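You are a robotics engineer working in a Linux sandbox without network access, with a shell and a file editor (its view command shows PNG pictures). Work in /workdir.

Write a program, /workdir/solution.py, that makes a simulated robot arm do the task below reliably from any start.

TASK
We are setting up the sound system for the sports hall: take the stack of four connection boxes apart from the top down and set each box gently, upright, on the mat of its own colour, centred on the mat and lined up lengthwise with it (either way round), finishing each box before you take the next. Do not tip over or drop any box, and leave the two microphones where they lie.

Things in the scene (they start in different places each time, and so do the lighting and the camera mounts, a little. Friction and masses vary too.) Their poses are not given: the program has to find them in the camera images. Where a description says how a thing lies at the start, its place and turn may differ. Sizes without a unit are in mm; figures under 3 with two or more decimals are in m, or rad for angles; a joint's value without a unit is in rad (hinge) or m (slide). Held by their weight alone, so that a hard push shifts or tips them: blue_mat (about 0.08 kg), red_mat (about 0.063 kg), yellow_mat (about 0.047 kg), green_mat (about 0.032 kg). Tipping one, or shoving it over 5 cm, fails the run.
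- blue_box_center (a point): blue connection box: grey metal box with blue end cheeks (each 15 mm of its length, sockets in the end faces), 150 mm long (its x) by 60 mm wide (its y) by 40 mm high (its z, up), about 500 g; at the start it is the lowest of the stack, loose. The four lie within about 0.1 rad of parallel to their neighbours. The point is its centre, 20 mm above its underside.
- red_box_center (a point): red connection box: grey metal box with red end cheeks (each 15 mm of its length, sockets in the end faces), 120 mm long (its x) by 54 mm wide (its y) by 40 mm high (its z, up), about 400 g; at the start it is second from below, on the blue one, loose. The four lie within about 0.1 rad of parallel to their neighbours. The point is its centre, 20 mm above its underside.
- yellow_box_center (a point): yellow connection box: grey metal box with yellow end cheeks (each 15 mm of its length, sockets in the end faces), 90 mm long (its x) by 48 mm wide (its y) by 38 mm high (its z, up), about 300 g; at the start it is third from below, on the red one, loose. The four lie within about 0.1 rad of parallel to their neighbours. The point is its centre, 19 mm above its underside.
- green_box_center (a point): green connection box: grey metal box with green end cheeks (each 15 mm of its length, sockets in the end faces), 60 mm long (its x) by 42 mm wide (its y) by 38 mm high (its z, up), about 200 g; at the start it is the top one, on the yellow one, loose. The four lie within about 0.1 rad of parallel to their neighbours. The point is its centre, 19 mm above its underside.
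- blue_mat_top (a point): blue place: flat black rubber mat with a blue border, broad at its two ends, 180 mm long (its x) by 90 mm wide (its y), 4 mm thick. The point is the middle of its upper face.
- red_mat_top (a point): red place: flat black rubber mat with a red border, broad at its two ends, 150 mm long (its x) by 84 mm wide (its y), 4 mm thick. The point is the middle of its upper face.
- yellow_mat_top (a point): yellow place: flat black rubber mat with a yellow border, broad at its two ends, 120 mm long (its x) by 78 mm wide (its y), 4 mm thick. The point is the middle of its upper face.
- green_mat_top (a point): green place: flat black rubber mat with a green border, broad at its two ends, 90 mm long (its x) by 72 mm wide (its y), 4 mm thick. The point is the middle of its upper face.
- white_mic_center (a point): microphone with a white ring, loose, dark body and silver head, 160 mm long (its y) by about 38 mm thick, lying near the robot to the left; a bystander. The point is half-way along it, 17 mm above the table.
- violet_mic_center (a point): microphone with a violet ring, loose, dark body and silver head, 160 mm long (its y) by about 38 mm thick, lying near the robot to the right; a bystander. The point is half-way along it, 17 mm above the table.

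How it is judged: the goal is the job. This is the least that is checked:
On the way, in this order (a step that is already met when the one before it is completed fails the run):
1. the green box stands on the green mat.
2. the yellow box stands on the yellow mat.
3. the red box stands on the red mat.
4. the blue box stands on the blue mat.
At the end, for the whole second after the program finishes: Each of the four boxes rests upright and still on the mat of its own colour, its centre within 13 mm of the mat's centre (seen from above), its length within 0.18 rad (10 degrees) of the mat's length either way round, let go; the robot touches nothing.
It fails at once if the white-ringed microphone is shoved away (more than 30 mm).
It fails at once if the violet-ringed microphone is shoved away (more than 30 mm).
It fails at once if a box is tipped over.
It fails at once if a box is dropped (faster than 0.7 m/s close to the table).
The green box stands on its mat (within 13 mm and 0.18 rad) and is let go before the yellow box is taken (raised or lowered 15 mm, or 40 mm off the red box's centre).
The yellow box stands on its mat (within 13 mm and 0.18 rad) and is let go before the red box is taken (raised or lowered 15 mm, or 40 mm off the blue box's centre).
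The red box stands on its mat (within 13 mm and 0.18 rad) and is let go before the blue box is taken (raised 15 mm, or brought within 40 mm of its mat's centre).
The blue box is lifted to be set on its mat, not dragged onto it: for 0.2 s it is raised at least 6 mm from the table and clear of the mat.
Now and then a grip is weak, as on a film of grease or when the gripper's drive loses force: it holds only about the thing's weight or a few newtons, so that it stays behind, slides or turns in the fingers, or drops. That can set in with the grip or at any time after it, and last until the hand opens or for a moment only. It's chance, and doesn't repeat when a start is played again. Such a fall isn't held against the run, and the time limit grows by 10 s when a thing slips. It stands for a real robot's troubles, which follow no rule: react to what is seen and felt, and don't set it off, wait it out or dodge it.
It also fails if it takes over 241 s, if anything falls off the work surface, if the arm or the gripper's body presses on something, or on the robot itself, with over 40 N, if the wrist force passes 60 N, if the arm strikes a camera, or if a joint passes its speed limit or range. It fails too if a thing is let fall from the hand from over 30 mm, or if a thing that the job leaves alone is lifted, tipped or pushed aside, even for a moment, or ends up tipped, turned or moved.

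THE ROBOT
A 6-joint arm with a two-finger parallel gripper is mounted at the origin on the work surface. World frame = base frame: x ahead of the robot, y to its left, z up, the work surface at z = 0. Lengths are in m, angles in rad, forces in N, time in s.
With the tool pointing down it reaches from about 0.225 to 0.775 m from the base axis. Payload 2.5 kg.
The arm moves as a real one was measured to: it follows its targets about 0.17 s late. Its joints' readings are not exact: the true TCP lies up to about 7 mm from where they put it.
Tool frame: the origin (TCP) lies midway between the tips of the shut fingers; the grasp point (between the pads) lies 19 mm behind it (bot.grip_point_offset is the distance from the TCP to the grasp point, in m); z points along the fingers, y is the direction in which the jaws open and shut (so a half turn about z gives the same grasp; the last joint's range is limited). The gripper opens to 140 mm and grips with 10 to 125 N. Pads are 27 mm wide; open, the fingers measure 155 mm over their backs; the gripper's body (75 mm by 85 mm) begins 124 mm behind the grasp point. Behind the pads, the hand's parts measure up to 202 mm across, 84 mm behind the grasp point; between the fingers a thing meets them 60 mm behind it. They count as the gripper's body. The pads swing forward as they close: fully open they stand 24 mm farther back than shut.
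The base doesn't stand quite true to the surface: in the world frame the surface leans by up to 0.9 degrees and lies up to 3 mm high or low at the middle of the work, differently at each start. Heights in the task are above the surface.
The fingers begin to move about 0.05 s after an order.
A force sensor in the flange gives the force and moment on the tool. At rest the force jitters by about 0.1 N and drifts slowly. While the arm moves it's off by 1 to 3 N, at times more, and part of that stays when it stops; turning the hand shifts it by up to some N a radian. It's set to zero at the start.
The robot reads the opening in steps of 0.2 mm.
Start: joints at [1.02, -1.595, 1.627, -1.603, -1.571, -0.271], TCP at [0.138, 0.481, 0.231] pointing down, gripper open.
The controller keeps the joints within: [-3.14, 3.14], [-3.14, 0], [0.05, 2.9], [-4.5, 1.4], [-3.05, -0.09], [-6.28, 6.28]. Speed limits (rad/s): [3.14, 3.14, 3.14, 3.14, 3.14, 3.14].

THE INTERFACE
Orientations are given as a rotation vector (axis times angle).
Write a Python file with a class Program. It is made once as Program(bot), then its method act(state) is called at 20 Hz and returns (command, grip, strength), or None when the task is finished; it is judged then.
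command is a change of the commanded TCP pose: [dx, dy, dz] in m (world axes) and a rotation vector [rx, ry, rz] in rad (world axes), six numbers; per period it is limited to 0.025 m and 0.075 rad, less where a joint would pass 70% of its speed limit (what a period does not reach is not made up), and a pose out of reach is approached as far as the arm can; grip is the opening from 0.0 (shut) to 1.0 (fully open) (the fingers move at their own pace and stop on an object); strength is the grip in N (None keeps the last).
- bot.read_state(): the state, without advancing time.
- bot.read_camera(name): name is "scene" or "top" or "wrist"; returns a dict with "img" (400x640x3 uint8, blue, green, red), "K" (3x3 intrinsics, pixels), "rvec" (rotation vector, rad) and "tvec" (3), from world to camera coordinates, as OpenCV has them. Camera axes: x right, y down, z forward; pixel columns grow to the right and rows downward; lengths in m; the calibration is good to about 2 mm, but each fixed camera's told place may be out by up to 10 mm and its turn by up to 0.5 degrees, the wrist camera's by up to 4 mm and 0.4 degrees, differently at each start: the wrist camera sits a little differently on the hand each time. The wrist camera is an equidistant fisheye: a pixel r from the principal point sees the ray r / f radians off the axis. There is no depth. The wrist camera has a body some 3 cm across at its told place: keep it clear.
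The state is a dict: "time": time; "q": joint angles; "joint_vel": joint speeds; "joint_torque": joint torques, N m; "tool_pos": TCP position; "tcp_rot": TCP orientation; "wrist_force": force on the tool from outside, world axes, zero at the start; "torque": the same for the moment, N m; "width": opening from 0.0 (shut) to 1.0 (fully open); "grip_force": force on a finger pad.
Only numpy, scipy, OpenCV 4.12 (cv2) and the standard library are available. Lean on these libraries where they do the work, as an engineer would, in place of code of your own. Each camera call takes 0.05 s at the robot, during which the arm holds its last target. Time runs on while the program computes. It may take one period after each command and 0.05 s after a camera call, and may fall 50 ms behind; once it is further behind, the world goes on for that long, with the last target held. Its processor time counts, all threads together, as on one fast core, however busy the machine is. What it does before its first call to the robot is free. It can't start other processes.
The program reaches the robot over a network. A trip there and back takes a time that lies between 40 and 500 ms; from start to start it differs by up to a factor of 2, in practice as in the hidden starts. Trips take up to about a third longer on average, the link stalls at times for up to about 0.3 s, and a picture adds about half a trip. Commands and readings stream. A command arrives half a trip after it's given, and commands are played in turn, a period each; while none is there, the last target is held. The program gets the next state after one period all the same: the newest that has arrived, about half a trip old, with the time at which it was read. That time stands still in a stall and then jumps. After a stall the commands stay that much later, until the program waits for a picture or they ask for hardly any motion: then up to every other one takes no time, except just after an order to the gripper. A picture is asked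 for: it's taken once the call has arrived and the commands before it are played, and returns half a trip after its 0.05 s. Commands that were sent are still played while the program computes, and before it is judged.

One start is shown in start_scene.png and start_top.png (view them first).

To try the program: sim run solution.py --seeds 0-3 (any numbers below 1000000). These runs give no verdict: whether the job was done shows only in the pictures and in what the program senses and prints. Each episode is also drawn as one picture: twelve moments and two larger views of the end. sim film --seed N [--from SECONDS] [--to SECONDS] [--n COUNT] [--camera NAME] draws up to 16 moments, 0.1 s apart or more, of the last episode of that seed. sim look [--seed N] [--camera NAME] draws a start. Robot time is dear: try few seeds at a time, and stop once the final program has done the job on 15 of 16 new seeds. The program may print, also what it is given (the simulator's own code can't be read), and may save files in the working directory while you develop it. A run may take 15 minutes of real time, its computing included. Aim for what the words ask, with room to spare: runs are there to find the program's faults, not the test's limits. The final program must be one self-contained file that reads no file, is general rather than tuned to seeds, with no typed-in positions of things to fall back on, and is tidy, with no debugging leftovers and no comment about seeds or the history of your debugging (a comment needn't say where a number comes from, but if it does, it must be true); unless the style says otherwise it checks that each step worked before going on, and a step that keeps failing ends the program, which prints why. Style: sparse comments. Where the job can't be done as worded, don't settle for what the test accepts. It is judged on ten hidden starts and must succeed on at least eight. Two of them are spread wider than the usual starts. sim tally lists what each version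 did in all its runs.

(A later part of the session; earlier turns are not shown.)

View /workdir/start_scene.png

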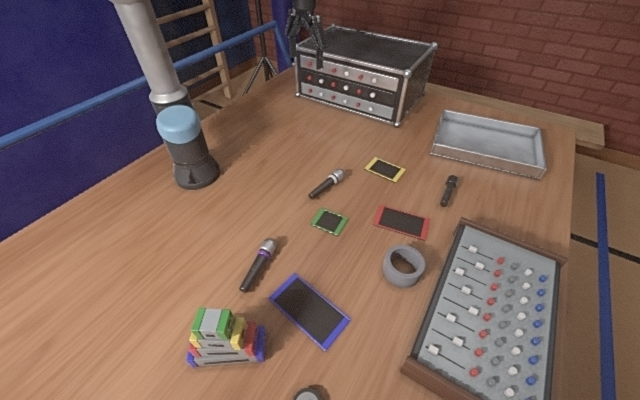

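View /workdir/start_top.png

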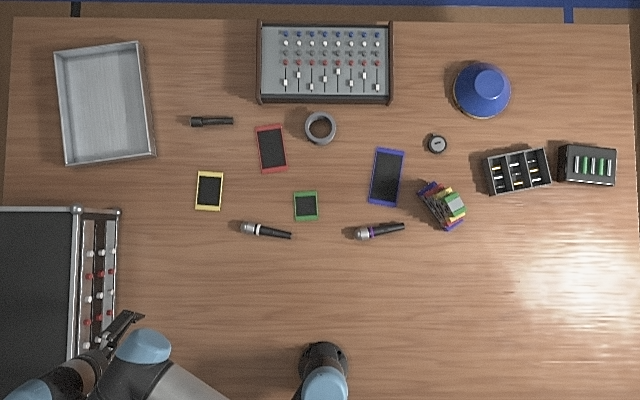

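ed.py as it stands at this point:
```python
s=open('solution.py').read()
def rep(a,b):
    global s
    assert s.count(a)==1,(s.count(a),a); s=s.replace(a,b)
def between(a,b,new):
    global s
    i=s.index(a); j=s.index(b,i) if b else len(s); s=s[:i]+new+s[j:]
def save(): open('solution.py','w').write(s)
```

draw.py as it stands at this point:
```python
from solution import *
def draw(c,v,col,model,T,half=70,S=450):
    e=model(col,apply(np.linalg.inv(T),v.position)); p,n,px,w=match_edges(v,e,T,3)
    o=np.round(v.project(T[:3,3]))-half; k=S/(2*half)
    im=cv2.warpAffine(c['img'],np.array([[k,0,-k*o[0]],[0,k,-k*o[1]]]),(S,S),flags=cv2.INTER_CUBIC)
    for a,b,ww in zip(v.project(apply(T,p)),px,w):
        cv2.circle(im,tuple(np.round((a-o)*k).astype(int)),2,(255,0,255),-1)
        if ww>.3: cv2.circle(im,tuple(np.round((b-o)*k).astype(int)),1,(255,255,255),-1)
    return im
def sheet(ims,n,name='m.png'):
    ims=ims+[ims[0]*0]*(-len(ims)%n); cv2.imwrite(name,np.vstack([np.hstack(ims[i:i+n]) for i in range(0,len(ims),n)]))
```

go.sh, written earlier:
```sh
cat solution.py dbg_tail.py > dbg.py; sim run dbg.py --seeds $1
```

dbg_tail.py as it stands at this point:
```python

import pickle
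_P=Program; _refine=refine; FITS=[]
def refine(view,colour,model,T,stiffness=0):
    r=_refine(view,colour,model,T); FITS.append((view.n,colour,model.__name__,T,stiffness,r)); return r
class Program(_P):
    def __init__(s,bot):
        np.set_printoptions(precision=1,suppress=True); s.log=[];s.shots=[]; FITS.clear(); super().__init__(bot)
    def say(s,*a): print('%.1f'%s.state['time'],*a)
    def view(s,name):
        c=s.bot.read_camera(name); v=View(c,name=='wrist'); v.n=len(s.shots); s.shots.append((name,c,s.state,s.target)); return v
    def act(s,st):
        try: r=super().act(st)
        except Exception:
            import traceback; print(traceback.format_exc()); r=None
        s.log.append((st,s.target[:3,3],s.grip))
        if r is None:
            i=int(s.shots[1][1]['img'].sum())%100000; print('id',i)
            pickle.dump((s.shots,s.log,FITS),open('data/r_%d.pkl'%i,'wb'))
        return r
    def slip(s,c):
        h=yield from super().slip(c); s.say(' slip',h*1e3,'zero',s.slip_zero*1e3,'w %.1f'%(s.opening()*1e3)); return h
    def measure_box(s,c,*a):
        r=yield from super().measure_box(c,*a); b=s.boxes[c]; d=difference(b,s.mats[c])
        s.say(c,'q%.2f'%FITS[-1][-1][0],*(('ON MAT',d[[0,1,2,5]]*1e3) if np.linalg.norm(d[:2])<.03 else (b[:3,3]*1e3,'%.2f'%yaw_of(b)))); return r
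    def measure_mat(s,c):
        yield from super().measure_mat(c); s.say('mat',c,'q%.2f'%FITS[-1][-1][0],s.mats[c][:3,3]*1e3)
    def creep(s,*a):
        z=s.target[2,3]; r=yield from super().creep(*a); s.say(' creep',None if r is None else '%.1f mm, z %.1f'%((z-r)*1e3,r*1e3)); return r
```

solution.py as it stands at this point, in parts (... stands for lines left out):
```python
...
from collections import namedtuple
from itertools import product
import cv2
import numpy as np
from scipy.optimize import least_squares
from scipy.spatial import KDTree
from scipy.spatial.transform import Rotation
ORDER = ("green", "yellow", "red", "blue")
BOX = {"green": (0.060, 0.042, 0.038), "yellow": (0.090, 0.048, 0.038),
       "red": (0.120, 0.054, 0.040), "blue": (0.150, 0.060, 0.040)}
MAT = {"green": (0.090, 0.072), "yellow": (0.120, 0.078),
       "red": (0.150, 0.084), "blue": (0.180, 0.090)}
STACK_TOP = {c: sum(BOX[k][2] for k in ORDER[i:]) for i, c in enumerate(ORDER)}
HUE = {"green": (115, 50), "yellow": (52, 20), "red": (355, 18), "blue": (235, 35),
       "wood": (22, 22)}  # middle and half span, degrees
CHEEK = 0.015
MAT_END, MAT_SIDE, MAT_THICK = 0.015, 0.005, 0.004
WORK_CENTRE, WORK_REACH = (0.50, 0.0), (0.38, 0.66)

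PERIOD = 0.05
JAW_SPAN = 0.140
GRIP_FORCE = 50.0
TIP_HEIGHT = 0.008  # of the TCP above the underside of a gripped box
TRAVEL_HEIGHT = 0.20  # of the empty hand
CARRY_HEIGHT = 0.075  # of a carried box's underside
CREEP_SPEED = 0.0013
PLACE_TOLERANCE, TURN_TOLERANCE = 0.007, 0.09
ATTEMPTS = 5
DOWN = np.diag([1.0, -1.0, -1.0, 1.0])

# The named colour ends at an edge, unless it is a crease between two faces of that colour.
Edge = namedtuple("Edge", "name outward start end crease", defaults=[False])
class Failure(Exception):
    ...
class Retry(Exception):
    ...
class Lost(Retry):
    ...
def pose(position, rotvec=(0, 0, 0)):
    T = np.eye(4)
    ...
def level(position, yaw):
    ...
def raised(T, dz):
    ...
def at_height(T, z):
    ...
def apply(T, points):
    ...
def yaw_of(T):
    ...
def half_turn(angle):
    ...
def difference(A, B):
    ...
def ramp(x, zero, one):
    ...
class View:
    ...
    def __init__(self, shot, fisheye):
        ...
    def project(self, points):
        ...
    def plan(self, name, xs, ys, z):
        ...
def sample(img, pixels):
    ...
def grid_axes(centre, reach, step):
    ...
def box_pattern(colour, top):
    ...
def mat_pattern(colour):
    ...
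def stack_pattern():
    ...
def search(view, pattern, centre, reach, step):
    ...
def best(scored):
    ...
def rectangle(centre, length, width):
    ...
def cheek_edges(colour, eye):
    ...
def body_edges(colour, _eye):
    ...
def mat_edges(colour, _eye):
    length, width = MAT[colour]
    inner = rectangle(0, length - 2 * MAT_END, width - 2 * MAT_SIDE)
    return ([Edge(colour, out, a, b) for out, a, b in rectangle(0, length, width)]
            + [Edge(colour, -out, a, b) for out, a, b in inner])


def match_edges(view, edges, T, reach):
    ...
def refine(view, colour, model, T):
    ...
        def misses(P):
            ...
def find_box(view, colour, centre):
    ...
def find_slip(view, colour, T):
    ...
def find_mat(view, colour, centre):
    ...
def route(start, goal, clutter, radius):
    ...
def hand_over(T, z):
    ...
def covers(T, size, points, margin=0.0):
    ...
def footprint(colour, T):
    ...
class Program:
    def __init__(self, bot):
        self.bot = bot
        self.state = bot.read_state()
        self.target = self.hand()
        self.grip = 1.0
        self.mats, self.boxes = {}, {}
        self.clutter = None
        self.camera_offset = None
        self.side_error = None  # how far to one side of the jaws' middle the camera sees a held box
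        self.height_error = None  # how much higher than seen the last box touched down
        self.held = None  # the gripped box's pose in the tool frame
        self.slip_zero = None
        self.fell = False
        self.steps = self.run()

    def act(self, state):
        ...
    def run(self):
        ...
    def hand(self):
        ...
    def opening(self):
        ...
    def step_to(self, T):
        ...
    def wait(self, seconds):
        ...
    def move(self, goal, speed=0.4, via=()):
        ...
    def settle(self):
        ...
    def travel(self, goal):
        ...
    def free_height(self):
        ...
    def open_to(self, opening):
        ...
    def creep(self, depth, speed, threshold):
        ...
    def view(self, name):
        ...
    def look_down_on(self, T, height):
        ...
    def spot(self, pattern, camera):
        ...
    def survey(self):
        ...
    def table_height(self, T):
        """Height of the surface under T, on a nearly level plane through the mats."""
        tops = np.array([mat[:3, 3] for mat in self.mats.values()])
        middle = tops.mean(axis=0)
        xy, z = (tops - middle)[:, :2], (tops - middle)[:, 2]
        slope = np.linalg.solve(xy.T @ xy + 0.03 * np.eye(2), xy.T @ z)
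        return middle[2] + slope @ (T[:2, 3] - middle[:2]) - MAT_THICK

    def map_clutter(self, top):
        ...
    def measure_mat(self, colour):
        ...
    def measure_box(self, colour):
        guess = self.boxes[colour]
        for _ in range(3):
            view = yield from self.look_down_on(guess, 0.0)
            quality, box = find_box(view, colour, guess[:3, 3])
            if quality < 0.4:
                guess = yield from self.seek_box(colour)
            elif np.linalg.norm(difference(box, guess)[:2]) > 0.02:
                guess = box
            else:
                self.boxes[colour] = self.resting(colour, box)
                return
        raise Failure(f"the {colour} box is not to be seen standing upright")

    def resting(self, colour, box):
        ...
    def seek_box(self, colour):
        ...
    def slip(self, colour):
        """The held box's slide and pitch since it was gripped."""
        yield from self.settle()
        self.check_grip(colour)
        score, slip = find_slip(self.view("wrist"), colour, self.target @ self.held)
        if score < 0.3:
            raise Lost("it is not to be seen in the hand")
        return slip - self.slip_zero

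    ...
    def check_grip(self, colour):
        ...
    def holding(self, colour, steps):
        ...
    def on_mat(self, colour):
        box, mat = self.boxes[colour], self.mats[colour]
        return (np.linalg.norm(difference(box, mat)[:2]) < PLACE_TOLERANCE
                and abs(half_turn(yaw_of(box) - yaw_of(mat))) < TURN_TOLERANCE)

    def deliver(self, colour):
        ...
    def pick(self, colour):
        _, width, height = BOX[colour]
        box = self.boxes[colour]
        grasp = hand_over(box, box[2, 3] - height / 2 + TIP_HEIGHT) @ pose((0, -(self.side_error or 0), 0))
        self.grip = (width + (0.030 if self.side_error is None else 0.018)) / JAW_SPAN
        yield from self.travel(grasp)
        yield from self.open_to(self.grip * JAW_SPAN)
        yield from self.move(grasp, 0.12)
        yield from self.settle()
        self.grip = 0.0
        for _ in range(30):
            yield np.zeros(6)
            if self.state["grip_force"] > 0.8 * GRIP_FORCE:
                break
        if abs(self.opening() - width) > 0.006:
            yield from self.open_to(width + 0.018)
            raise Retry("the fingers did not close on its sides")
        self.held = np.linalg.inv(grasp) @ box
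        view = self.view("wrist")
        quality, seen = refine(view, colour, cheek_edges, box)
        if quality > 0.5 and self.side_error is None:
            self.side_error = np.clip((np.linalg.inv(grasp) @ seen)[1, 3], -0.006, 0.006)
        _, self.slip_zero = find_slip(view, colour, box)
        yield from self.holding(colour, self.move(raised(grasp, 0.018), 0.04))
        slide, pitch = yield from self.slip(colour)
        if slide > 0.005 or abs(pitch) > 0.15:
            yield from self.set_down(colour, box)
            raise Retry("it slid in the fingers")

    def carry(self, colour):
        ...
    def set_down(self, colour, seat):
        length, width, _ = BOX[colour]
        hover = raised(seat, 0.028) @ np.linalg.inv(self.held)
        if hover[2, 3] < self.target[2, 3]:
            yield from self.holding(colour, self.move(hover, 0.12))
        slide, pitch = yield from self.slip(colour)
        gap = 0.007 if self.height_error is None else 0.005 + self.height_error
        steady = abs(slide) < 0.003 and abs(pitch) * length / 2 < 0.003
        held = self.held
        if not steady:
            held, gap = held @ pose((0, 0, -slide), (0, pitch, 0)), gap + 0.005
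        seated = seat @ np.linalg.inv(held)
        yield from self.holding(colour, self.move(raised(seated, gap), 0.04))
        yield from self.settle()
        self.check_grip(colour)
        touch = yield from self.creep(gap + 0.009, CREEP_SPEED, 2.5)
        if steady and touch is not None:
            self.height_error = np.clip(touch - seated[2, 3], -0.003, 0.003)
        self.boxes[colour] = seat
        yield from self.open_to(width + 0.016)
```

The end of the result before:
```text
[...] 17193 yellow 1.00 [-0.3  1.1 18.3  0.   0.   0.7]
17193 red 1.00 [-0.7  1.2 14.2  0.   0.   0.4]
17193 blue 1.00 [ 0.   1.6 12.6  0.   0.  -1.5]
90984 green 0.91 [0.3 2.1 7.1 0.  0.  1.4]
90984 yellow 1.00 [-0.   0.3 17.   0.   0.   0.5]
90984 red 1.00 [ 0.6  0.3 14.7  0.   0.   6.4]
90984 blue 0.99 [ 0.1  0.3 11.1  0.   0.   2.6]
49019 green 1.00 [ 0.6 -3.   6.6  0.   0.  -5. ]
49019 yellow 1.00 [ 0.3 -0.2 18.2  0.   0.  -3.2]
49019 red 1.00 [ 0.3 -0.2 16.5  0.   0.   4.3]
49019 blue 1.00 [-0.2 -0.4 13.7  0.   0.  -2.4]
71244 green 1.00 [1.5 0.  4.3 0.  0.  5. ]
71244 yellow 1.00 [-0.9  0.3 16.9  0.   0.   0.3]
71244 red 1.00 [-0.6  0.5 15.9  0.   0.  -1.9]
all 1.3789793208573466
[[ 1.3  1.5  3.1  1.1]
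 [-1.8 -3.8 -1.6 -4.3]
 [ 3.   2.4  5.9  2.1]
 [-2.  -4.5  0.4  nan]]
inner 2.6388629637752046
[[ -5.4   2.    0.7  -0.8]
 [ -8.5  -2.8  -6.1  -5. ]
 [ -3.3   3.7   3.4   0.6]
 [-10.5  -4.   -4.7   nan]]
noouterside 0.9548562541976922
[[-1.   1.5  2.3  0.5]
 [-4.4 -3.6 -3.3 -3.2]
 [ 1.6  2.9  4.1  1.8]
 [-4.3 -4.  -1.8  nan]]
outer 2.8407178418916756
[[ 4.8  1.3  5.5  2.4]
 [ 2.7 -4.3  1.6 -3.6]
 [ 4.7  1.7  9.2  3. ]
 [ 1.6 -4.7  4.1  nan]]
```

```bash
cd /workdir; python3 - <<'E'
from ed import *
rep('in rectangle(0, length, width)]','in rectangle(0, length, width) if out[0]]')
rep('0.03 * np.eye(2)','0.012 * np.eye(2)')
rep('if quality < 0.4:','if quality < 0.65:')
rep("        self.height_error = None  # how much higher than seen the last box touched down\n","")
rep('CREEP_SPEED = 0.0013','CREEP_SPEED, CREEP_MARGIN = 0.0015, 0.009')
rep('''since it was gripped."""''','''since it was gripped, or None if it cannot be seen."""''')
rep('''        if score < 0.3:
            raise Lost("it is not to be seen in the hand")
        return slip - self.slip_zero
''','''        return slip - self.slip_zero if score > 0.3 else None
''')
rep('''        slide, pitch = yield from self.slip(colour)
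        if slide > 0.005 or abs(pitch) > 0.15:''','''        slip = yield from self.slip(colour)
        if slip is None or slip[0] > 0.004 or abs(slip[1]) > 0.15:''')
rep('''        return (np.linalg.norm(difference(box, mat)[:2]) < PLACE_TOLERANCE
''','''        return (np.linalg.norm(difference(box, mat)[:2]) < PLACE_TOLERANCE
                and box[2, 3] - mat[2, 3] < 0.75 * BOX[colour][2]
''')
between('        slide, pitch = yield from self.slip(colour)\n        gap','        self.boxes[colour] = seat','''        slip = yield from self.slip(colour)
        held, gap = self.held, CREEP_MARGIN
        if slip is None:
            gap = np.inf
        elif max(slip[0], abs(slip[1]) * length / 2) > 0.003:
            held, gap = held @ pose((0, 0, -slip[0]), (0, slip[1], 0)), gap + 0.003
        seated = seat @ np.linalg.inv(held)
        gap = min(gap, self.target[2, 3] - seated[2, 3])
        yield from self.holding(colour, self.move(raised(seated, gap), 0.04))
        yield from self.settle()
        self.check_grip(colour)
        yield from self.creep(gap + CREEP_MARGIN, CREEP_SPEED, 2.5)
''')
save()
d=open('dbg_tail.py').read().replace("' slip',h*1e3","' slip',h if h is None else h*1e3");open('dbg_tail.py','w').write(d)
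E
cat > t8.py <<'E'
from draw import *
import pickle,glob
for f in glob.glob('data/r_*'):
    shots,log,fits=pickle.load(open(f,'rb')); o=''
    for n,col,m,T0,stiff,(q,T) in fits:
        if m[0]=='m':
            for dz in (.02,.03):
                q,B=find_box(View(shots[n][1],True),col,T[:3,3]+[0,0,dz]); o+=' %s %.2f %3.0f'%(col[0],q,(B-T)[2,3]*1e3)
    print(o)
E
python3 t8.py; bash go.sh 4-9 | grep -v ' mat '
```

```text
 g 0.49  45 g 0.49  46 b 0.74  64 b 0.67  64 y 0.47 -14 y 0.67 114 r 0.92  87 r 0.82  87
 r 0.80  84 r 0.79  84 y 0.71 112 y 0.65 112 g 0.43  45 g 0.46  32 b 0.65  63 b 0.65  63
 r 0.83  85 r 0.77  85 y 0.50  85 y 0.50  85 g 0.41  35 g 0.42  34 b 0.61  63 b 0.57  63
 b 0.65  62 b 0.65  62 r 0.95  84 r 0.96  83 g 0.44  36 g 0.44  36 y 0.50  84 y 0.50  84
seed 4: ran (107.88 s, 3.67 s of it while the program computed)
  peaks (forces smoothed over 0.04 s; joint_speed as a share of its limit): {'wrist_N': 11.55, 'joint_speed': 0.49}
  printed:
    16.9 green q0.96 [456.2 -16.4 144.1] -0.80
    18.2 green q0.97 [456.1 -16.4 144.1] -0.80
    23.2  slip [-0.5  0. ] zero [ 1. 45.] w 40.2
    27.1  slip [  3. -90.] zero [ 1. 45.] w 40.2
    38.9  creep 13.5 mm, z 22.7
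    41.5 green q1.00 ON MAT [ -1.9  -0.3  18.5 -10.7]
    44.1 yellow q0.92 [458.3 -15.2 106.1] -0.76
    49.0  slip [0. 0.] zero [  3.5 -15. ] w 46.2
    52.0  slip [  0. -15.] zero [  3.5 -15. ] w 46.2
    59.5  creep 7.3 mm, z 18.7
    62.1 yellow q1.00 ON MAT [-0.2  0.6 19.3  4.6]
    64.7 red q0.97 [460.  -17.7  67.1] -0.76
    69.8  slip [0. 0.] zero [  3.5 -15. ] w 52.3
    73.6  slip [ -0.5 -15. ] zero [  3.5 -15. ] w 52.3
    80.8  creep 6.9 mm, z 18.9
    83.4 red q1.00 ON MAT [-0.4  0.9 19.9  3.2]
    85.8 blue q1.00 [458.2 -16.5  27. ] -0.76
    91.3  slip [ -1. -15.] zero [  4. -15.] w 58.3
    95.4  slip [ -1. -30.] zero [  4. -15.] w 58.3
    103.0  creep 7.7 mm, z 19.9
    105.6 blue q1.00 ON MAT [-0.3  0.6 20.3  1.9]
    All four boxes stand on their mats.
    id 42943
seed 5: ran (127.12 s, 5.56 s of it while the program computed)
  peaks (forces smoothed over 0.04 s; joint_speed as a share of its limit): {'wrist_N': 10.25, 'joint_speed': 0.43}
  printed:
    18.6 green q0.95 [629.1 212.4 145. ] -1.00
    19.9 green q0.93 [629.  212.6 145. ] -1.00
    24.7  slip [  1. -15.] zero [ 3.5 30. ] w 40.0
    28.4  slip [  1.5 -45. ] zero [ 3.5 30. ] w 40.0
    36.6  creep 8.5 mm, z 24.6
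    39.3 green q1.00 ON MAT [ 0.7 -2.3 18.8  1.8]
    42.4 yellow q1.00 [631.5 215.7 107. ] -0.99
    47.2  slip [0.5 0. ] zero [  5.5 -30. ] w 46.0
    52.6  slip [-1.  0.] zero [  5.5 -30. ] w 46.0
    59.7  creep 6.9 mm, z 13.2
    62.1 yellow q1.00 ON MAT [-1.  -0.5 18.8  2.7]
    65.8 red q0.96 [630.6 213.4  68. ] -0.90
    70.7  slip [1. 0.] zero [  4.5 -15. ] w 52.2
    75.4  slip [  0. -15.] zero [  4.5 -15. ] w 52.2
    81.8  creep 6.0 mm, z 15.2
    84.3 red q1.00 ON MAT [-0.5 -0.4 21.1  0.1]
    87.5 blue q0.97 [632.  217.4  28.1] -0.96
    92.8  slip [0.5 0. ] zero [  4. -15.] w 58.1
    94 s: trying the blue box again, it slipped out of the fingers.
    95.7 blue q0.98 [632.5 216.3  28.1] -0.91
    101.2  slip [0.5 0. ] zero [  4. -15.] w 58.1
    105.5  slip [ -0.5 -15. ] zero [  4. -15.] w 58.1
    113.0  creep 7.9 mm, z 17.3
    115.5 blue q1.00 ON MAT [-0.6 -0.6 19.2 -2.2]
    118.8 green q1.00 ON MAT [ 0.4 -2.2 18.8 -1.5]
    122.9 yellow q1.00 ON MAT [-1.  -0.5 18.8 -0.8]
    125.0 red q1.00 ON MAT [-0.6 -0.4 21.1  0.8]
    All four boxes stand on their mats.
    id 81454
seed 6: ran (117.35 s, 3.94 s of it while the program computed)
  peaks (forces smoothed over 0.04 s; joint_speed as a share of its limit): {'wrist_N': 13.54, 'joint_speed': 0.25}
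  printed:
    17.4 green q0.98 [ 642.9 -259.8  147.2] -1.19
    19.0 green q0.95 [ 642.5 -260.2  147.2] -1.20
    24.0  slip [0. 0.] zero [ 0.5 30. ] w 39.8
    29.3  slip [  1. -30.] zero [ 0.5 30. ] w 39.8
    39.0  creep 10.7 mm, z 23.9
    41.7 green q1.00 ON MAT [ 0.5 -1.9 18.3  3.2]
    45.2 yellow q1.00 [ 641.7 -261.2  109.2] -1.28
    50.2  slip [  0.5 -15. ] zero [  2. -15.] w 45.8
    56.0  slip [  1. -30.] zero [  2. -15.] w 45.8
    64.3  creep 8.6 mm, z 25.5
    66.8 yellow q1.00 ON MAT [-0.1 -0.1 19.4 -0.3]
    70.4 red q0.98 [ 642.8 -258.3   70.2] -1.27
    75.5  slip [0. 0.] zero [  2. -30.] w 52.0
    79.6  slip [0. 0.] zero [  2. -30.] w 52.0
    88.0  creep 8.9 mm, z 22.4
    90.5 red q1.00 ON MAT [-0.1 -0.2 20.6  0.3]
    93.6 blue q1.00 [ 642.3 -256.5   30.2] -1.28
    99.2  slip [0.5 0. ] zero [  2.5 -15. ] w 58.0
    103.8  slip [ -0.5 -15. ] zero [  2.5 -15. ] w 58.0
    112.6  creep 9.3 mm, z 23.3
    115.2 blue q1.00 ON MAT [-0.5 -0.2 19.7  2.7]
    All four boxes stand on their mats.
    id 14623
seed 7: ran (112.62 s, 4.81 s of it while the program computed)
  peaks (forces smoothed over 0.04 s; joint_speed as a share of its limit): {'wrist_N': 16.46, 'joint_speed': 0.48}
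  printed:
    19.3 green q1.00 [ 533.6 -191.8  145. ] 0.74
    20.8 green q0.97 [ 534.2 -192.3  145. ] 0.74
    26.3  slip [0.5 0. ] zero [ 5. 45.] w 40.0
    30.3  slip [  1. -30.] zero [ 5. 45.] w 40.0
    38.8  creep 8.4 mm, z 23.5
    41.6 green q1.00 ON MAT [  0.9  -0.4  19.2 -11.2]
    44.6 yellow q0.98 [ 535.6 -193.   107. ] 0.80
    50.0  slip [0.5 0. ] zero [  7. -15.] w 46.0
    55.0  slip [0.5 0. ] zero [  7. -15.] w 46.0
    62.2  creep 6.5 mm, z 28.1
    65.0 yellow q1.00 ON MAT [ 1.   0.1 18.5 -1.2]
    68.4 red q0.97 [ 534.3 -191.2   68. ] 0.79
    73.9  slip [0.5 0. ] zero [6.5 0. ] w 52.0
    78.3  slip [1. 0.] zero [6.5 0. ] w 52.0
    84.8  creep 5.5 mm, z 26.0
    87.4 red q1.00 ON MAT [ 0.9 -0.1 20.3  3.6]
    90.2 blue q1.00 [ 537.2 -192.5   28.1] 0.79
    96.3  slip [  0. -15.] zero [ 7.5 15. ] w 58.0
    100.4  slip [  1. -15.] zero [ 7.5 15. ] w 58.0
    107.5  creep 6.8 mm, z 20.9
    110.3 blue q1.00 ON MAT [ 0.9 -0.2 20.  -1.9]
    All four boxes stand on their mats.
    id 32808
seed 8: ran (117.86 s, 3.89 s of it while the program computed)
  peaks (forces smoothed over 0.04 s; joint_speed as a share of its limit): {'wrist_N': 14.41, 'joint_speed': 0.42}
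  printed:
    18.6 green q0.83 [ 526.7 -124.   144.1] -1.10
    20.1 green q0.96 [ 526.8 -124.1  144.1] -1.10
    25.3  slip [  0.5 -15. ] zero [ 1. 45.] w 40.0
    29.9  slip [  0.5 -30. ] zero [ 1. 45.] w 40.0
    39.3  creep 9.8 mm, z 19.1
    42.2 green q1.00 ON MAT [ 0.4 -0.3 18.2 -0.1]
    45.3 yellow q1.00 [ 529.5 -124.8  106.1] -1.02
    50.8  slip [  0.5 -15. ] zero [  4. -30.] w 46.0
    57.1  slip [ -0.5 -15. ] zero [  4. -30.] w 46.0
    64.9  creep 7.6 mm, z 19.7
    67.6 yellow q1.00 ON MAT [-0.1 -0.3 19.7 -0.2]
    71.0 red q0.94 [ 529.3 -125.9   67.1] -1.04
    76.4  slip [-0.5  0. ] zero [  3.5 -30. ] w 52.2
    80.4  slip [ -0.5 -15. ] zero [  3.5 -30. ] w 52.2
    87.9  creep 7.1 mm, z 20.7
    90.7 red q1.00 ON MAT [-0.5 -0.8 20.3 -8.4]
    93.9 blue q1.00 [ 532.6 -125.8   27.1] -1.02
    99.7  slip [ -0.5 -15. ] zero [  3. -15.] w 58.1
    104.1  slip [ -1.5 -30. ] zero [  3. -15.] w 58.1
    112.8  creep 9.0 mm, z 19.3
    115.5 blue q1.00 ON MAT [-0.7 -0.8 19.7 -4.2]
    All four boxes stand on their mats.
    id 61417
seed 9: ran (101.19 s, 5.12 s of it while the program computed)
  peaks (forces smoothed over 0.04 s; joint_speed as a share of its limit): {'wrist_N': 11.11, 'joint_speed': 0.43}
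  printed:
    16.3 green q0.98 [469.6  54.  144.7] 0.39
    17.8 green q0.92 [469.1  54.1 144.7] 0.39
    22.3  slip [0. 0.] zero [ 3. 30.] w 40.0
    25.6  slip [  1. -15.] zero [ 3. 30.] w 40.0
    33.9  creep 8.8 mm, z 18.9
    36.4 green q1.00 ON MAT [ 1.5 -2.6 18.1  2. ]
    38.7 yellow q0.99 [468.1  54.2 106.7] 0.33
    43.1  slip [2.5 0. ] zero [  5. -30.] w 45.8
    46.1  slip [3. 0.] zero [  5. -30.] w 45.8
    55.1  creep 10.5 mm, z 21.4
    57.5 yellow q1.00 ON MAT [ 0.7 -0.3 20.   3.9]
    59.8 red q0.99 [469.2  54.5  67.7] 0.41
    64.3  slip [  0. -15.] zero [5. 0.] w 52.0
    68.0  slip [  0. -15.] zero [5. 0.] w 52.0
    75.1  creep 7.3 mm, z 20.7
    77.5 red q1.00 ON MAT [ 0.6 -0.7 20.4 -0.6]
    79.7 blue q1.00 [471.1  58.2  27.6] 0.33
    84.7  slip [ -0.5 -15. ] zero [  4. -15.] w 58.0
    89.7  slip [ -0.5 -15. ] zero [  4. -15.] w 58.0
    96.9  creep 7.7 mm, z 22.3
    99.2 blue q1.00 ON MAT [-0.3 -0.6 19.4 -0.6]
    All four boxes stand on their mats.
    id 67686
seed 4 drawn, picture: /workdir/pics/film_27_4.png
seed 5 drawn, picture: /workdir/pics/film_27_5.png
seed 6 drawn, picture: /workdir/pics/film_27_6.png
seed 7 drawn, picture: /workdir/pics/film_27_7.png
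seed 8 drawn, picture: /workdir/pics/film_27_8.png
seed 9 drawn, picture: /workdir/pics/film_27_9.png
6 run
```

View /workdir/pics/film_27_8.png

```bash
cd /workdir; cat > tr.py <<'E'
import pickle,sys,numpy as np
np.set_printoptions(precision=1,suppress=True)
shots,log,fits=pickle.load(open(f'data/r_{sys.argv[1]}.pkl','rb'))
for st,t,g in log[::int(sys.argv[4])]:
    if float(sys.argv[2])<st['time']<float(sys.argv[3]): print('%.2f'%st['time'],st['tool_pos']*1e3,'w %.1f f %.0f'%(st['width']*140,st['grip_force']),st['wrist_force'],'%.0f'%(g*140))
E
python3 tr.py 81454 89.8 94.6 2; sim film --seed 8 --from 22 --to 41 --n 12 --camera scene
```

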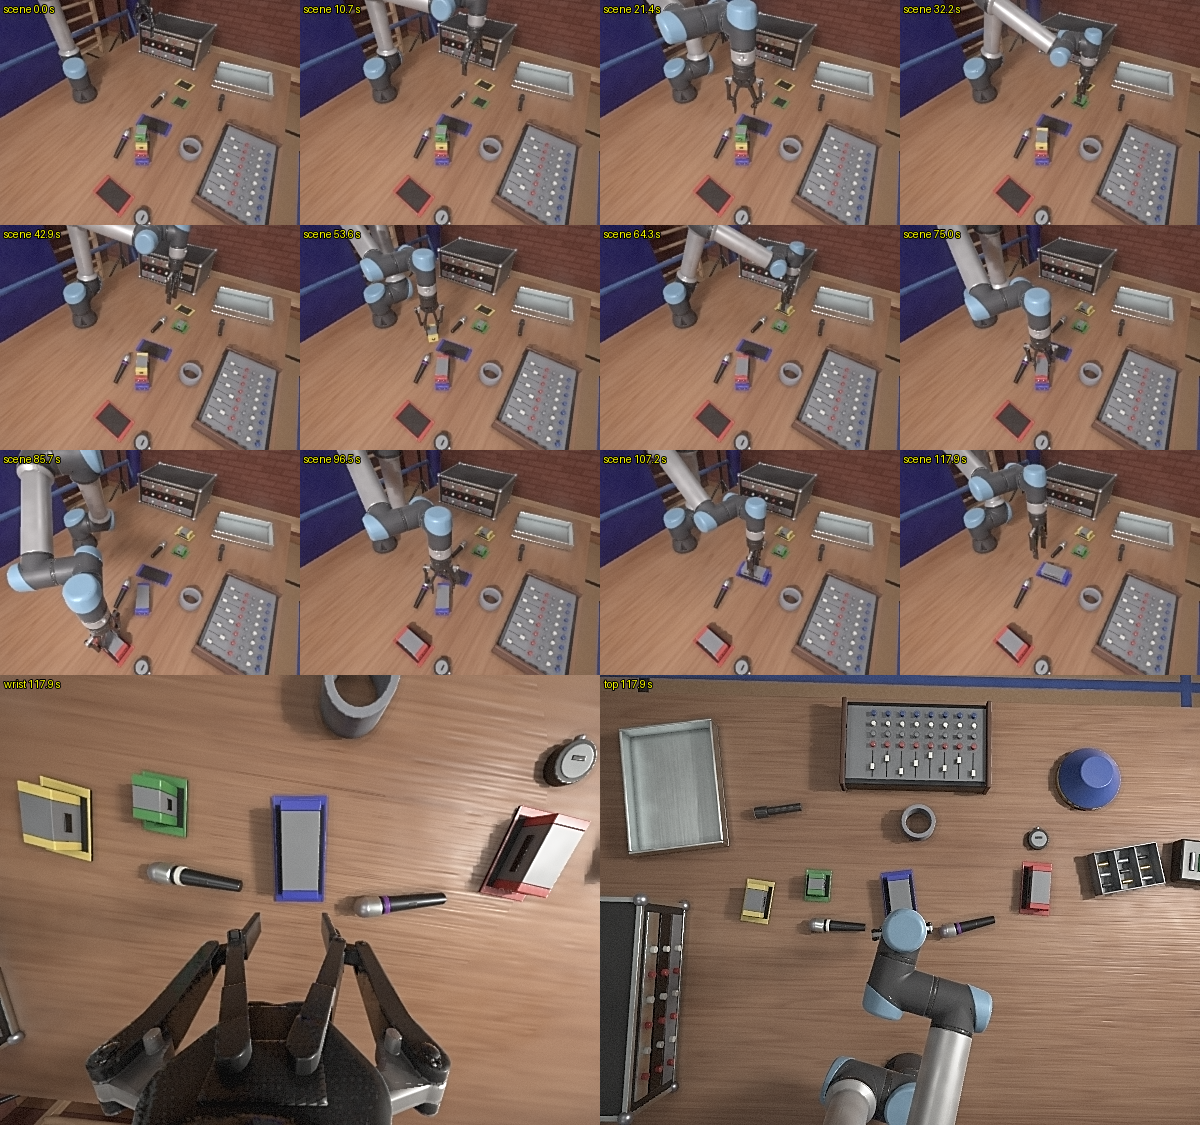

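```text
89.88 [633.7 218.5  76.5] w 78.0 f 0 [ 3.4 -3.   0.7] 78
89.97 [633.7 218.5  64.7] w 78.0 f 0 [ 2.9 -3.1 -0.1] 78
90.07 [633.7 218.5  54.1] w 78.0 f 0 [ 3.2 -2.7  0. ] 78
90.17 [633.6 218.5  42.3] w 78.0 f 0 [ 2.9 -2.6 -0.3] 78
90.28 [633.6 218.5  33.1] w 78.0 f 0 [ 2.6 -2.4 -0.9] 78
90.38 [633.5 218.5  25.5] w 78.0 f 0 [ 3.1 -2.8 -0.6] 78
90.47 [633.5 218.5  20.2] w 78.0 f 0 [ 2.7 -3.7 -0.1] 78
90.57 [633.5 218.5  17.5] w 78.0 f 0 [ 2.9 -3.2 -0.3] 78
90.67 [633.5 218.5  16.5] w 78.0 f 0 [ 2.9 -2.8 -0. ] 0
90.78 [633.6 218.5  16.2] w 78.0 f 0 [ 2.9 -3.   0.2] 0
90.86 [633.6 218.5  16.2] w 78.0 f 0 [ 2.9 -3.  -0. ] 0
90.96 [633.6 218.5  16.1] w 78.0 f 0 [ 3.4 -3.1  0.1] 0
91.08 [633.6 218.5  16.1] w 61.9 f 0 [ 3.2 -3.3  0. ] 0
91.52 [633.9 218.5  16.5] w 58.1 f 54 [ 2.2 -3.4  3.9] 0
91.78 [633.9 218.6  16.6] w 58.1 f 54 [ 2.2 -3.2  3.9] 0
91.88 [633.9 218.6  16.6] w 58.1 f 54 [ 2.3 -3.5  3.9] 0
91.98 [633.9 218.6  16.5] w 58.1 f 54 [ 2.9 -3.4  3.5] 0
92.06 [633.8 218.5  16.6] w 58.1 f 54 [ 4.  -3.   0.7] 0
92.19 [633.2 218.4  17.3] w 58.1 f 53 [ 3.  -3.2 -5. ] 0
92.29 [633.2 218.4  19.6] w 58.1 f 53 [ 3.1 -3.4 -5.1] 0
92.38 [633.2 218.4  22.5] w 58.1 f 53 [ 2.5 -3.5 -5.2] 0
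92.47 [633.2 218.5  25.4] w 58.1 f 53 [ 2.8 -3.1 -4.7] 0
92.59 [633.2 218.4  29.6] w 58.1 f 53 [ 3.1 -3.  -4.5] 0
92.67 [633.3 218.5  31.6] w 58.1 f 53 [ 3.  -3.4 -4.6] 0
92.78 [633.3 218.5  33. ] w 58.1 f 53 [ 2.9 -3.2 -4.9] 0
93.42 [633.2 218.5  33.6] w 58.1 f 53 [ 2.7 -3.2 -4.8] 0
93.52 [633.2 218.4  33.6] w 58.1 f 53 [ 2.9 -3.2 -4.9] 0
93.60 [633.2 218.4  33.6] w 58.1 f 53 [ 2.6 -3.2 -4.9] 0
93.72 [633.1 218.4  33.9] w 58.1 f 53 [ 2.8 -3.1 -5.1] 0
93.83 [633.  218.4  36.4] w 58.1 f 53 [ 3.  -3.5 -5.1] 0
93.92 [633.1 218.4  43.9] w 58.0 f 50 [ 2.2 -3.1 -4.1] 0
93.99 [633.2 218.5  51.3] w 56.9 f 50 [ 2.3 -3.5 -4.6] 0
94.12 [633.7 218.5  68.8] w 9.1 f 0 [ 3.5 -3.6  0.6] 0
94.22 [633.8 218.5  80.2] w 0.0 f 0 [ 2.9 -3.4 -0. ] 0
94.32 [633.8 218.5  86.9] w 0.0 f 0 [ 3.1 -3.2  0.4] 0
94.42 [632.7 217.7  89.9] w 0.0 f 0 [ 4.  -3.1  0.1] 0
94.50 [630.9 216.2  91.1] w 0.0 f 0 [ 3.4 -2.9 -0.5] 0
picture: /workdir/pics/part_0_8.png
```

```bash
cd /workdir; python3 - <<'E'
from ed import *
rep('''            if quality < 0.65:
''','''            offset = difference(box, self.mats[colour])
            empty_mat = np.linalg.norm(offset[:2]) < 0.04 and offset[2] > 0.04  # looks like a nearer box
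            if quality < 0.65 or empty_mat:
''')
save()
E
cat > inj_tail.py <<'E'
_Q=Program
class Program(_Q):
    done=None
    def carry(s,c):
        if s.done is None: s.done=set(); s.rng=np.random.default_rng(int(s.shots[1][1]['img'].sum()))
        d0=np.linalg.norm(difference(s.target,s.mats[c])[:2]); fr=s.rng.uniform(.05,.95); k=None
        for cmd in super().carry(c):
            if c not in s.done and np.linalg.norm(difference(s.target,s.mats[c])[:2])<fr*d0:
                s.done.add(c); k=5; s.grip=(BOX[c][1]+.004)/.14; s.say('INJECT',c,s.target[:3,3]*1e3)
            if k is not None:
                k-=1
                if k<=0: s.grip=0
            yield cmd
        s.grip=0
E
cat solution.py dbg_tail.py inj_tail.py > inj.py; sim run inj.py --seeds 10-13 | grep -v -e ' mat ' -e ' slip '
```

```text
seed 10: ran (163.49 s, 4.34 s of it while the program computed)
  peaks (forces smoothed over 0.04 s; joint_speed as a share of its limit): {'wrist_N': 15.25, 'joint_speed': 0.43}
  printed:
    15.2 green q0.93 [ 626.4 -251.   141.4] -0.92
    16.4 green q0.98 [ 626.2 -251.   141.4] -0.92
    22.5 INJECT green [595.3 -78.6  93.9]
    23 s: trying the green box again, it slipped out of the fingers.
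    26.2 green q1.00 [ 587.1 -101.4   24.2] -0.25
    43.6  creep 9.2 mm, z 18.7
    46.0 green q1.00 ON MAT [-1.1 -0.3 18.5 16.8]
    48.8 yellow q0.99 [ 628.6 -251.5  103.4] -0.94
    54.5 INJECT yellow [ 561.5 -333.7  110.4]
    55 s: trying the yellow box again, it slipped out of the fingers.
    58.2 yellow q0.95 [ 541.  -317.4   23.5] -0.38
    68.1  creep 4.4 mm, z 26.1
    68 s: trying the yellow box again, it slid in the fingers.
    70.4 yellow q0.95 [ 540.8 -317.6   23.5] -0.38
    85.7  creep 7.9 mm, z 16.7
    88.1 yellow q1.00 ON MAT [-0.4  0.1 19.5  2.3]
    90.5 red q1.00 [ 629.  -252.7   64.4] -0.97
    99.1 INJECT red [589.  340.9  94.1]
    100 s: trying the red box again, it slipped out of the fingers.
    103.0 red q0.96 [588.2 327.6  27.2] 0.00
    117.7  creep 7.3 mm, z 20.8
    120.1 red q1.00 ON MAT [-0.2  0.5 20.6  7.6]
    123.4 blue q1.00 [ 627.4 -255.4   24.3] -0.94
    131.2 INJECT blue [553.8  24.8  94.4]
    132 s: trying the blue box again, it slipped out of the fingers.
    134.0 blue q0.97 [551.3  36.   26. ] -0.49
    150.2  creep 8.9 mm, z 19.5
    152.6 blue q1.00 ON MAT [-0.8  0.1 19.5 -3.7]
    155.0 green q0.98 ON MAT [ -0.4   4.2  18.5 -52.1]
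    157.4 yellow q1.00 ON MAT [-0.5  0.1 19.5  2.3]
    161.4 red q0.99 ON MAT [-0.3  0.4 20.6  8. ]
    All four boxes stand on their mats.
    id 86048
seed 11: stopped at 28.77 s: the force at the wrist passed 60 N (28.77 s, 3.03 s of it while the program computed)
  peaks (forces smoothed over 0.04 s; joint_speed as a share of its limit): {'wrist_N': 61.7, 'joint_speed': 0.35}
  printed:
    15.0 green q0.93 [ 389.6 -326.8  139.4] -0.79
    16.2 green q0.97 [ 389.6 -326.2  139.4] -0.79
    22.2 INJECT green [ 431.1 -237.9  143.2]
    23 s: trying the green box again, it slipped out of the fingers.
    26.0 green q1.00 [ 413.1 -255.7   21.4] -0.79
seed 12: ran (192.89 s, 8.28 s of it while the program computed)
  peaks (forces smoothed over 0.04 s; joint_speed as a share of its limit): {'wrist_N': 16.03, 'joint_speed': 0.59}
  printed:
    19.2 green q0.88 [470.7 111.1 147.5] -0.92
    20.7 green q0.97 [470.4 110.9 147.5] -0.92
    27.6 INJECT green [461.2 -53.4 104. ]
    28 s: trying the green box again, it slipped out of the fingers.
    38.2 green q1.00 [256.4 -14.2  28.2] 0.84
    56.3  creep 7.8 mm, z 26.6
    59.0 green q1.00 ON MAT [ 1.8  0.1 18.  -1. ]
    61.8 yellow q0.99 [470.8 108.4 109.5] -0.98
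    68.1 INJECT yellow [547.3 146.9 116.5]
    69 s: trying the yellow box again, it slipped out of the fingers.
    72.8 yellow q0.92 [573.8 186.2  30.1] -0.78
    90.0  creep 8.1 mm, z 26.1
    92.6 yellow q1.00 ON MAT [-0.2  0.7 18.4 -1.8]
    95.4 red q0.94 [469.8 107.7  70.5] -1.01
    102.9 INJECT red [575.8 317.6  96.1]
    104 s: trying the red box again, it slipped out of the fingers.
    111.9 red q0.97 [539.5 167.8  30.9] -0.42
    128.6  creep 7.0 mm, z 23.0
    131.2 red q1.00 ON MAT [ 0.1  0.6 20.7  0.5]
    133.8 blue q0.97 [470.9 110.4  30.6] -1.06
    141.6 INJECT blue [387.9 -29.3  98.7]
    142 s: trying the blue box again, it slipped out of the fingers.
    146.2 blue q0.97 [386.8 -12.9  30.6] -0.47
    161.2  creep 4.4 mm, z 28.3
    163.7 blue q1.00 ON MAT [-0.3  0.3 20.9 -4.1]
    165.9 green q1.00 ON MAT [  0.3   7.5  17.9 122.4]
    183.1  creep 9.6 mm, z 24.7
    185.7 green q1.00 ON MAT [ 0.1  0.1 18.  -1. ]
    188.1 yellow q1.00 ON MAT [-0.   0.7 18.4  0.3]
    190.6 red q1.00 ON MAT [ 0.1  0.6 20.7  0.1]
    All four boxes stand on their mats.
    id 51438
seed 13: ran (187.92 s, 5.62 s of it while the program computed)
  peaks (forces smoothed over 0.04 s; joint_speed as a share of its limit): {'wrist_N': 12.81, 'joint_speed': 0.45}
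  printed:
    18.9 green q0.98 [ 646.9 -318.3  144.1] 1.31
    20.7 green q0.91 [ 647.3 -317.8  144.1] 1.31
    29.7 INJECT green [625.5  42.7  96.3]
    30 s: trying the green box again, it slipped out of the fingers.
    32.6 green q1.00 [621.4  37.8  27.2] 0.33
    52.0  creep 9.2 mm, z 21.1
    54.9 green q1.00 ON MAT [ 1.2 -1.1 18.2  2.6]
    58.7 yellow q0.85 [ 646.4 -319.6  106.1] 1.30
    67.6 INJECT yellow [529.4  82.   95.2]
    68 s: trying the yellow box again, it slipped out of the fingers.
    72.6 yellow q1.00 [513.8  75.5  27.2] 0.61
    90.8  creep 7.5 mm, z 21.7
    93.7 yellow q1.00 ON MAT [ 1.1 -0.7 19.6 -1.3]
    97.7 red q0.98 [ 645.6 -322.5   67.1] 1.38
    105.6 INJECT red [ 643.8 -267.1   94.1]
    106 s: trying the red box again, it slipped out of the fingers.
    115.7 red q0.93 [ 541.3 -178.    27.4] 0.82
    134.9  creep 8.3 mm, z 19.8
    137.7 red q1.00 ON MAT [ 1.  -1.1 20.5  3.2]
    141.7 blue q0.97 [ 645.1 -319.    27.1] 1.28
    150.4 INJECT blue [ 521.3 -192.5   95.2]
    151 s: trying the blue box again, it slipped out of the fingers.
    155.5 blue q0.99 [ 515.1 -210.8   27.3] 0.64
    174.3  creep 8.8 mm, z 20.4
    177.3 blue q1.00 ON MAT [ 1.  -1.  19.7 -1.1]
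    180.0 green q1.00 ON MAT [ 0.9 -0.9 18.2  3.6]
    182.3 yellow q1.00 ON MAT [ 1.  -0.8 19.6 -0.3]
    185.5 red q1.00 ON MAT [ 1.  -1.1 20.5  3.8]
    All four boxes stand on their mats.
    id 67282
seed 10 drawn, picture: /workdir/pics/film_31_10.png
seed 11 drawn, picture: /workdir/pics/film_31_11.png
seed 12 drawn, picture: /workdir/pics/film_31_12.png
seed 13 drawn, picture: /workdir/pics/film_31_13.png
4 run
```

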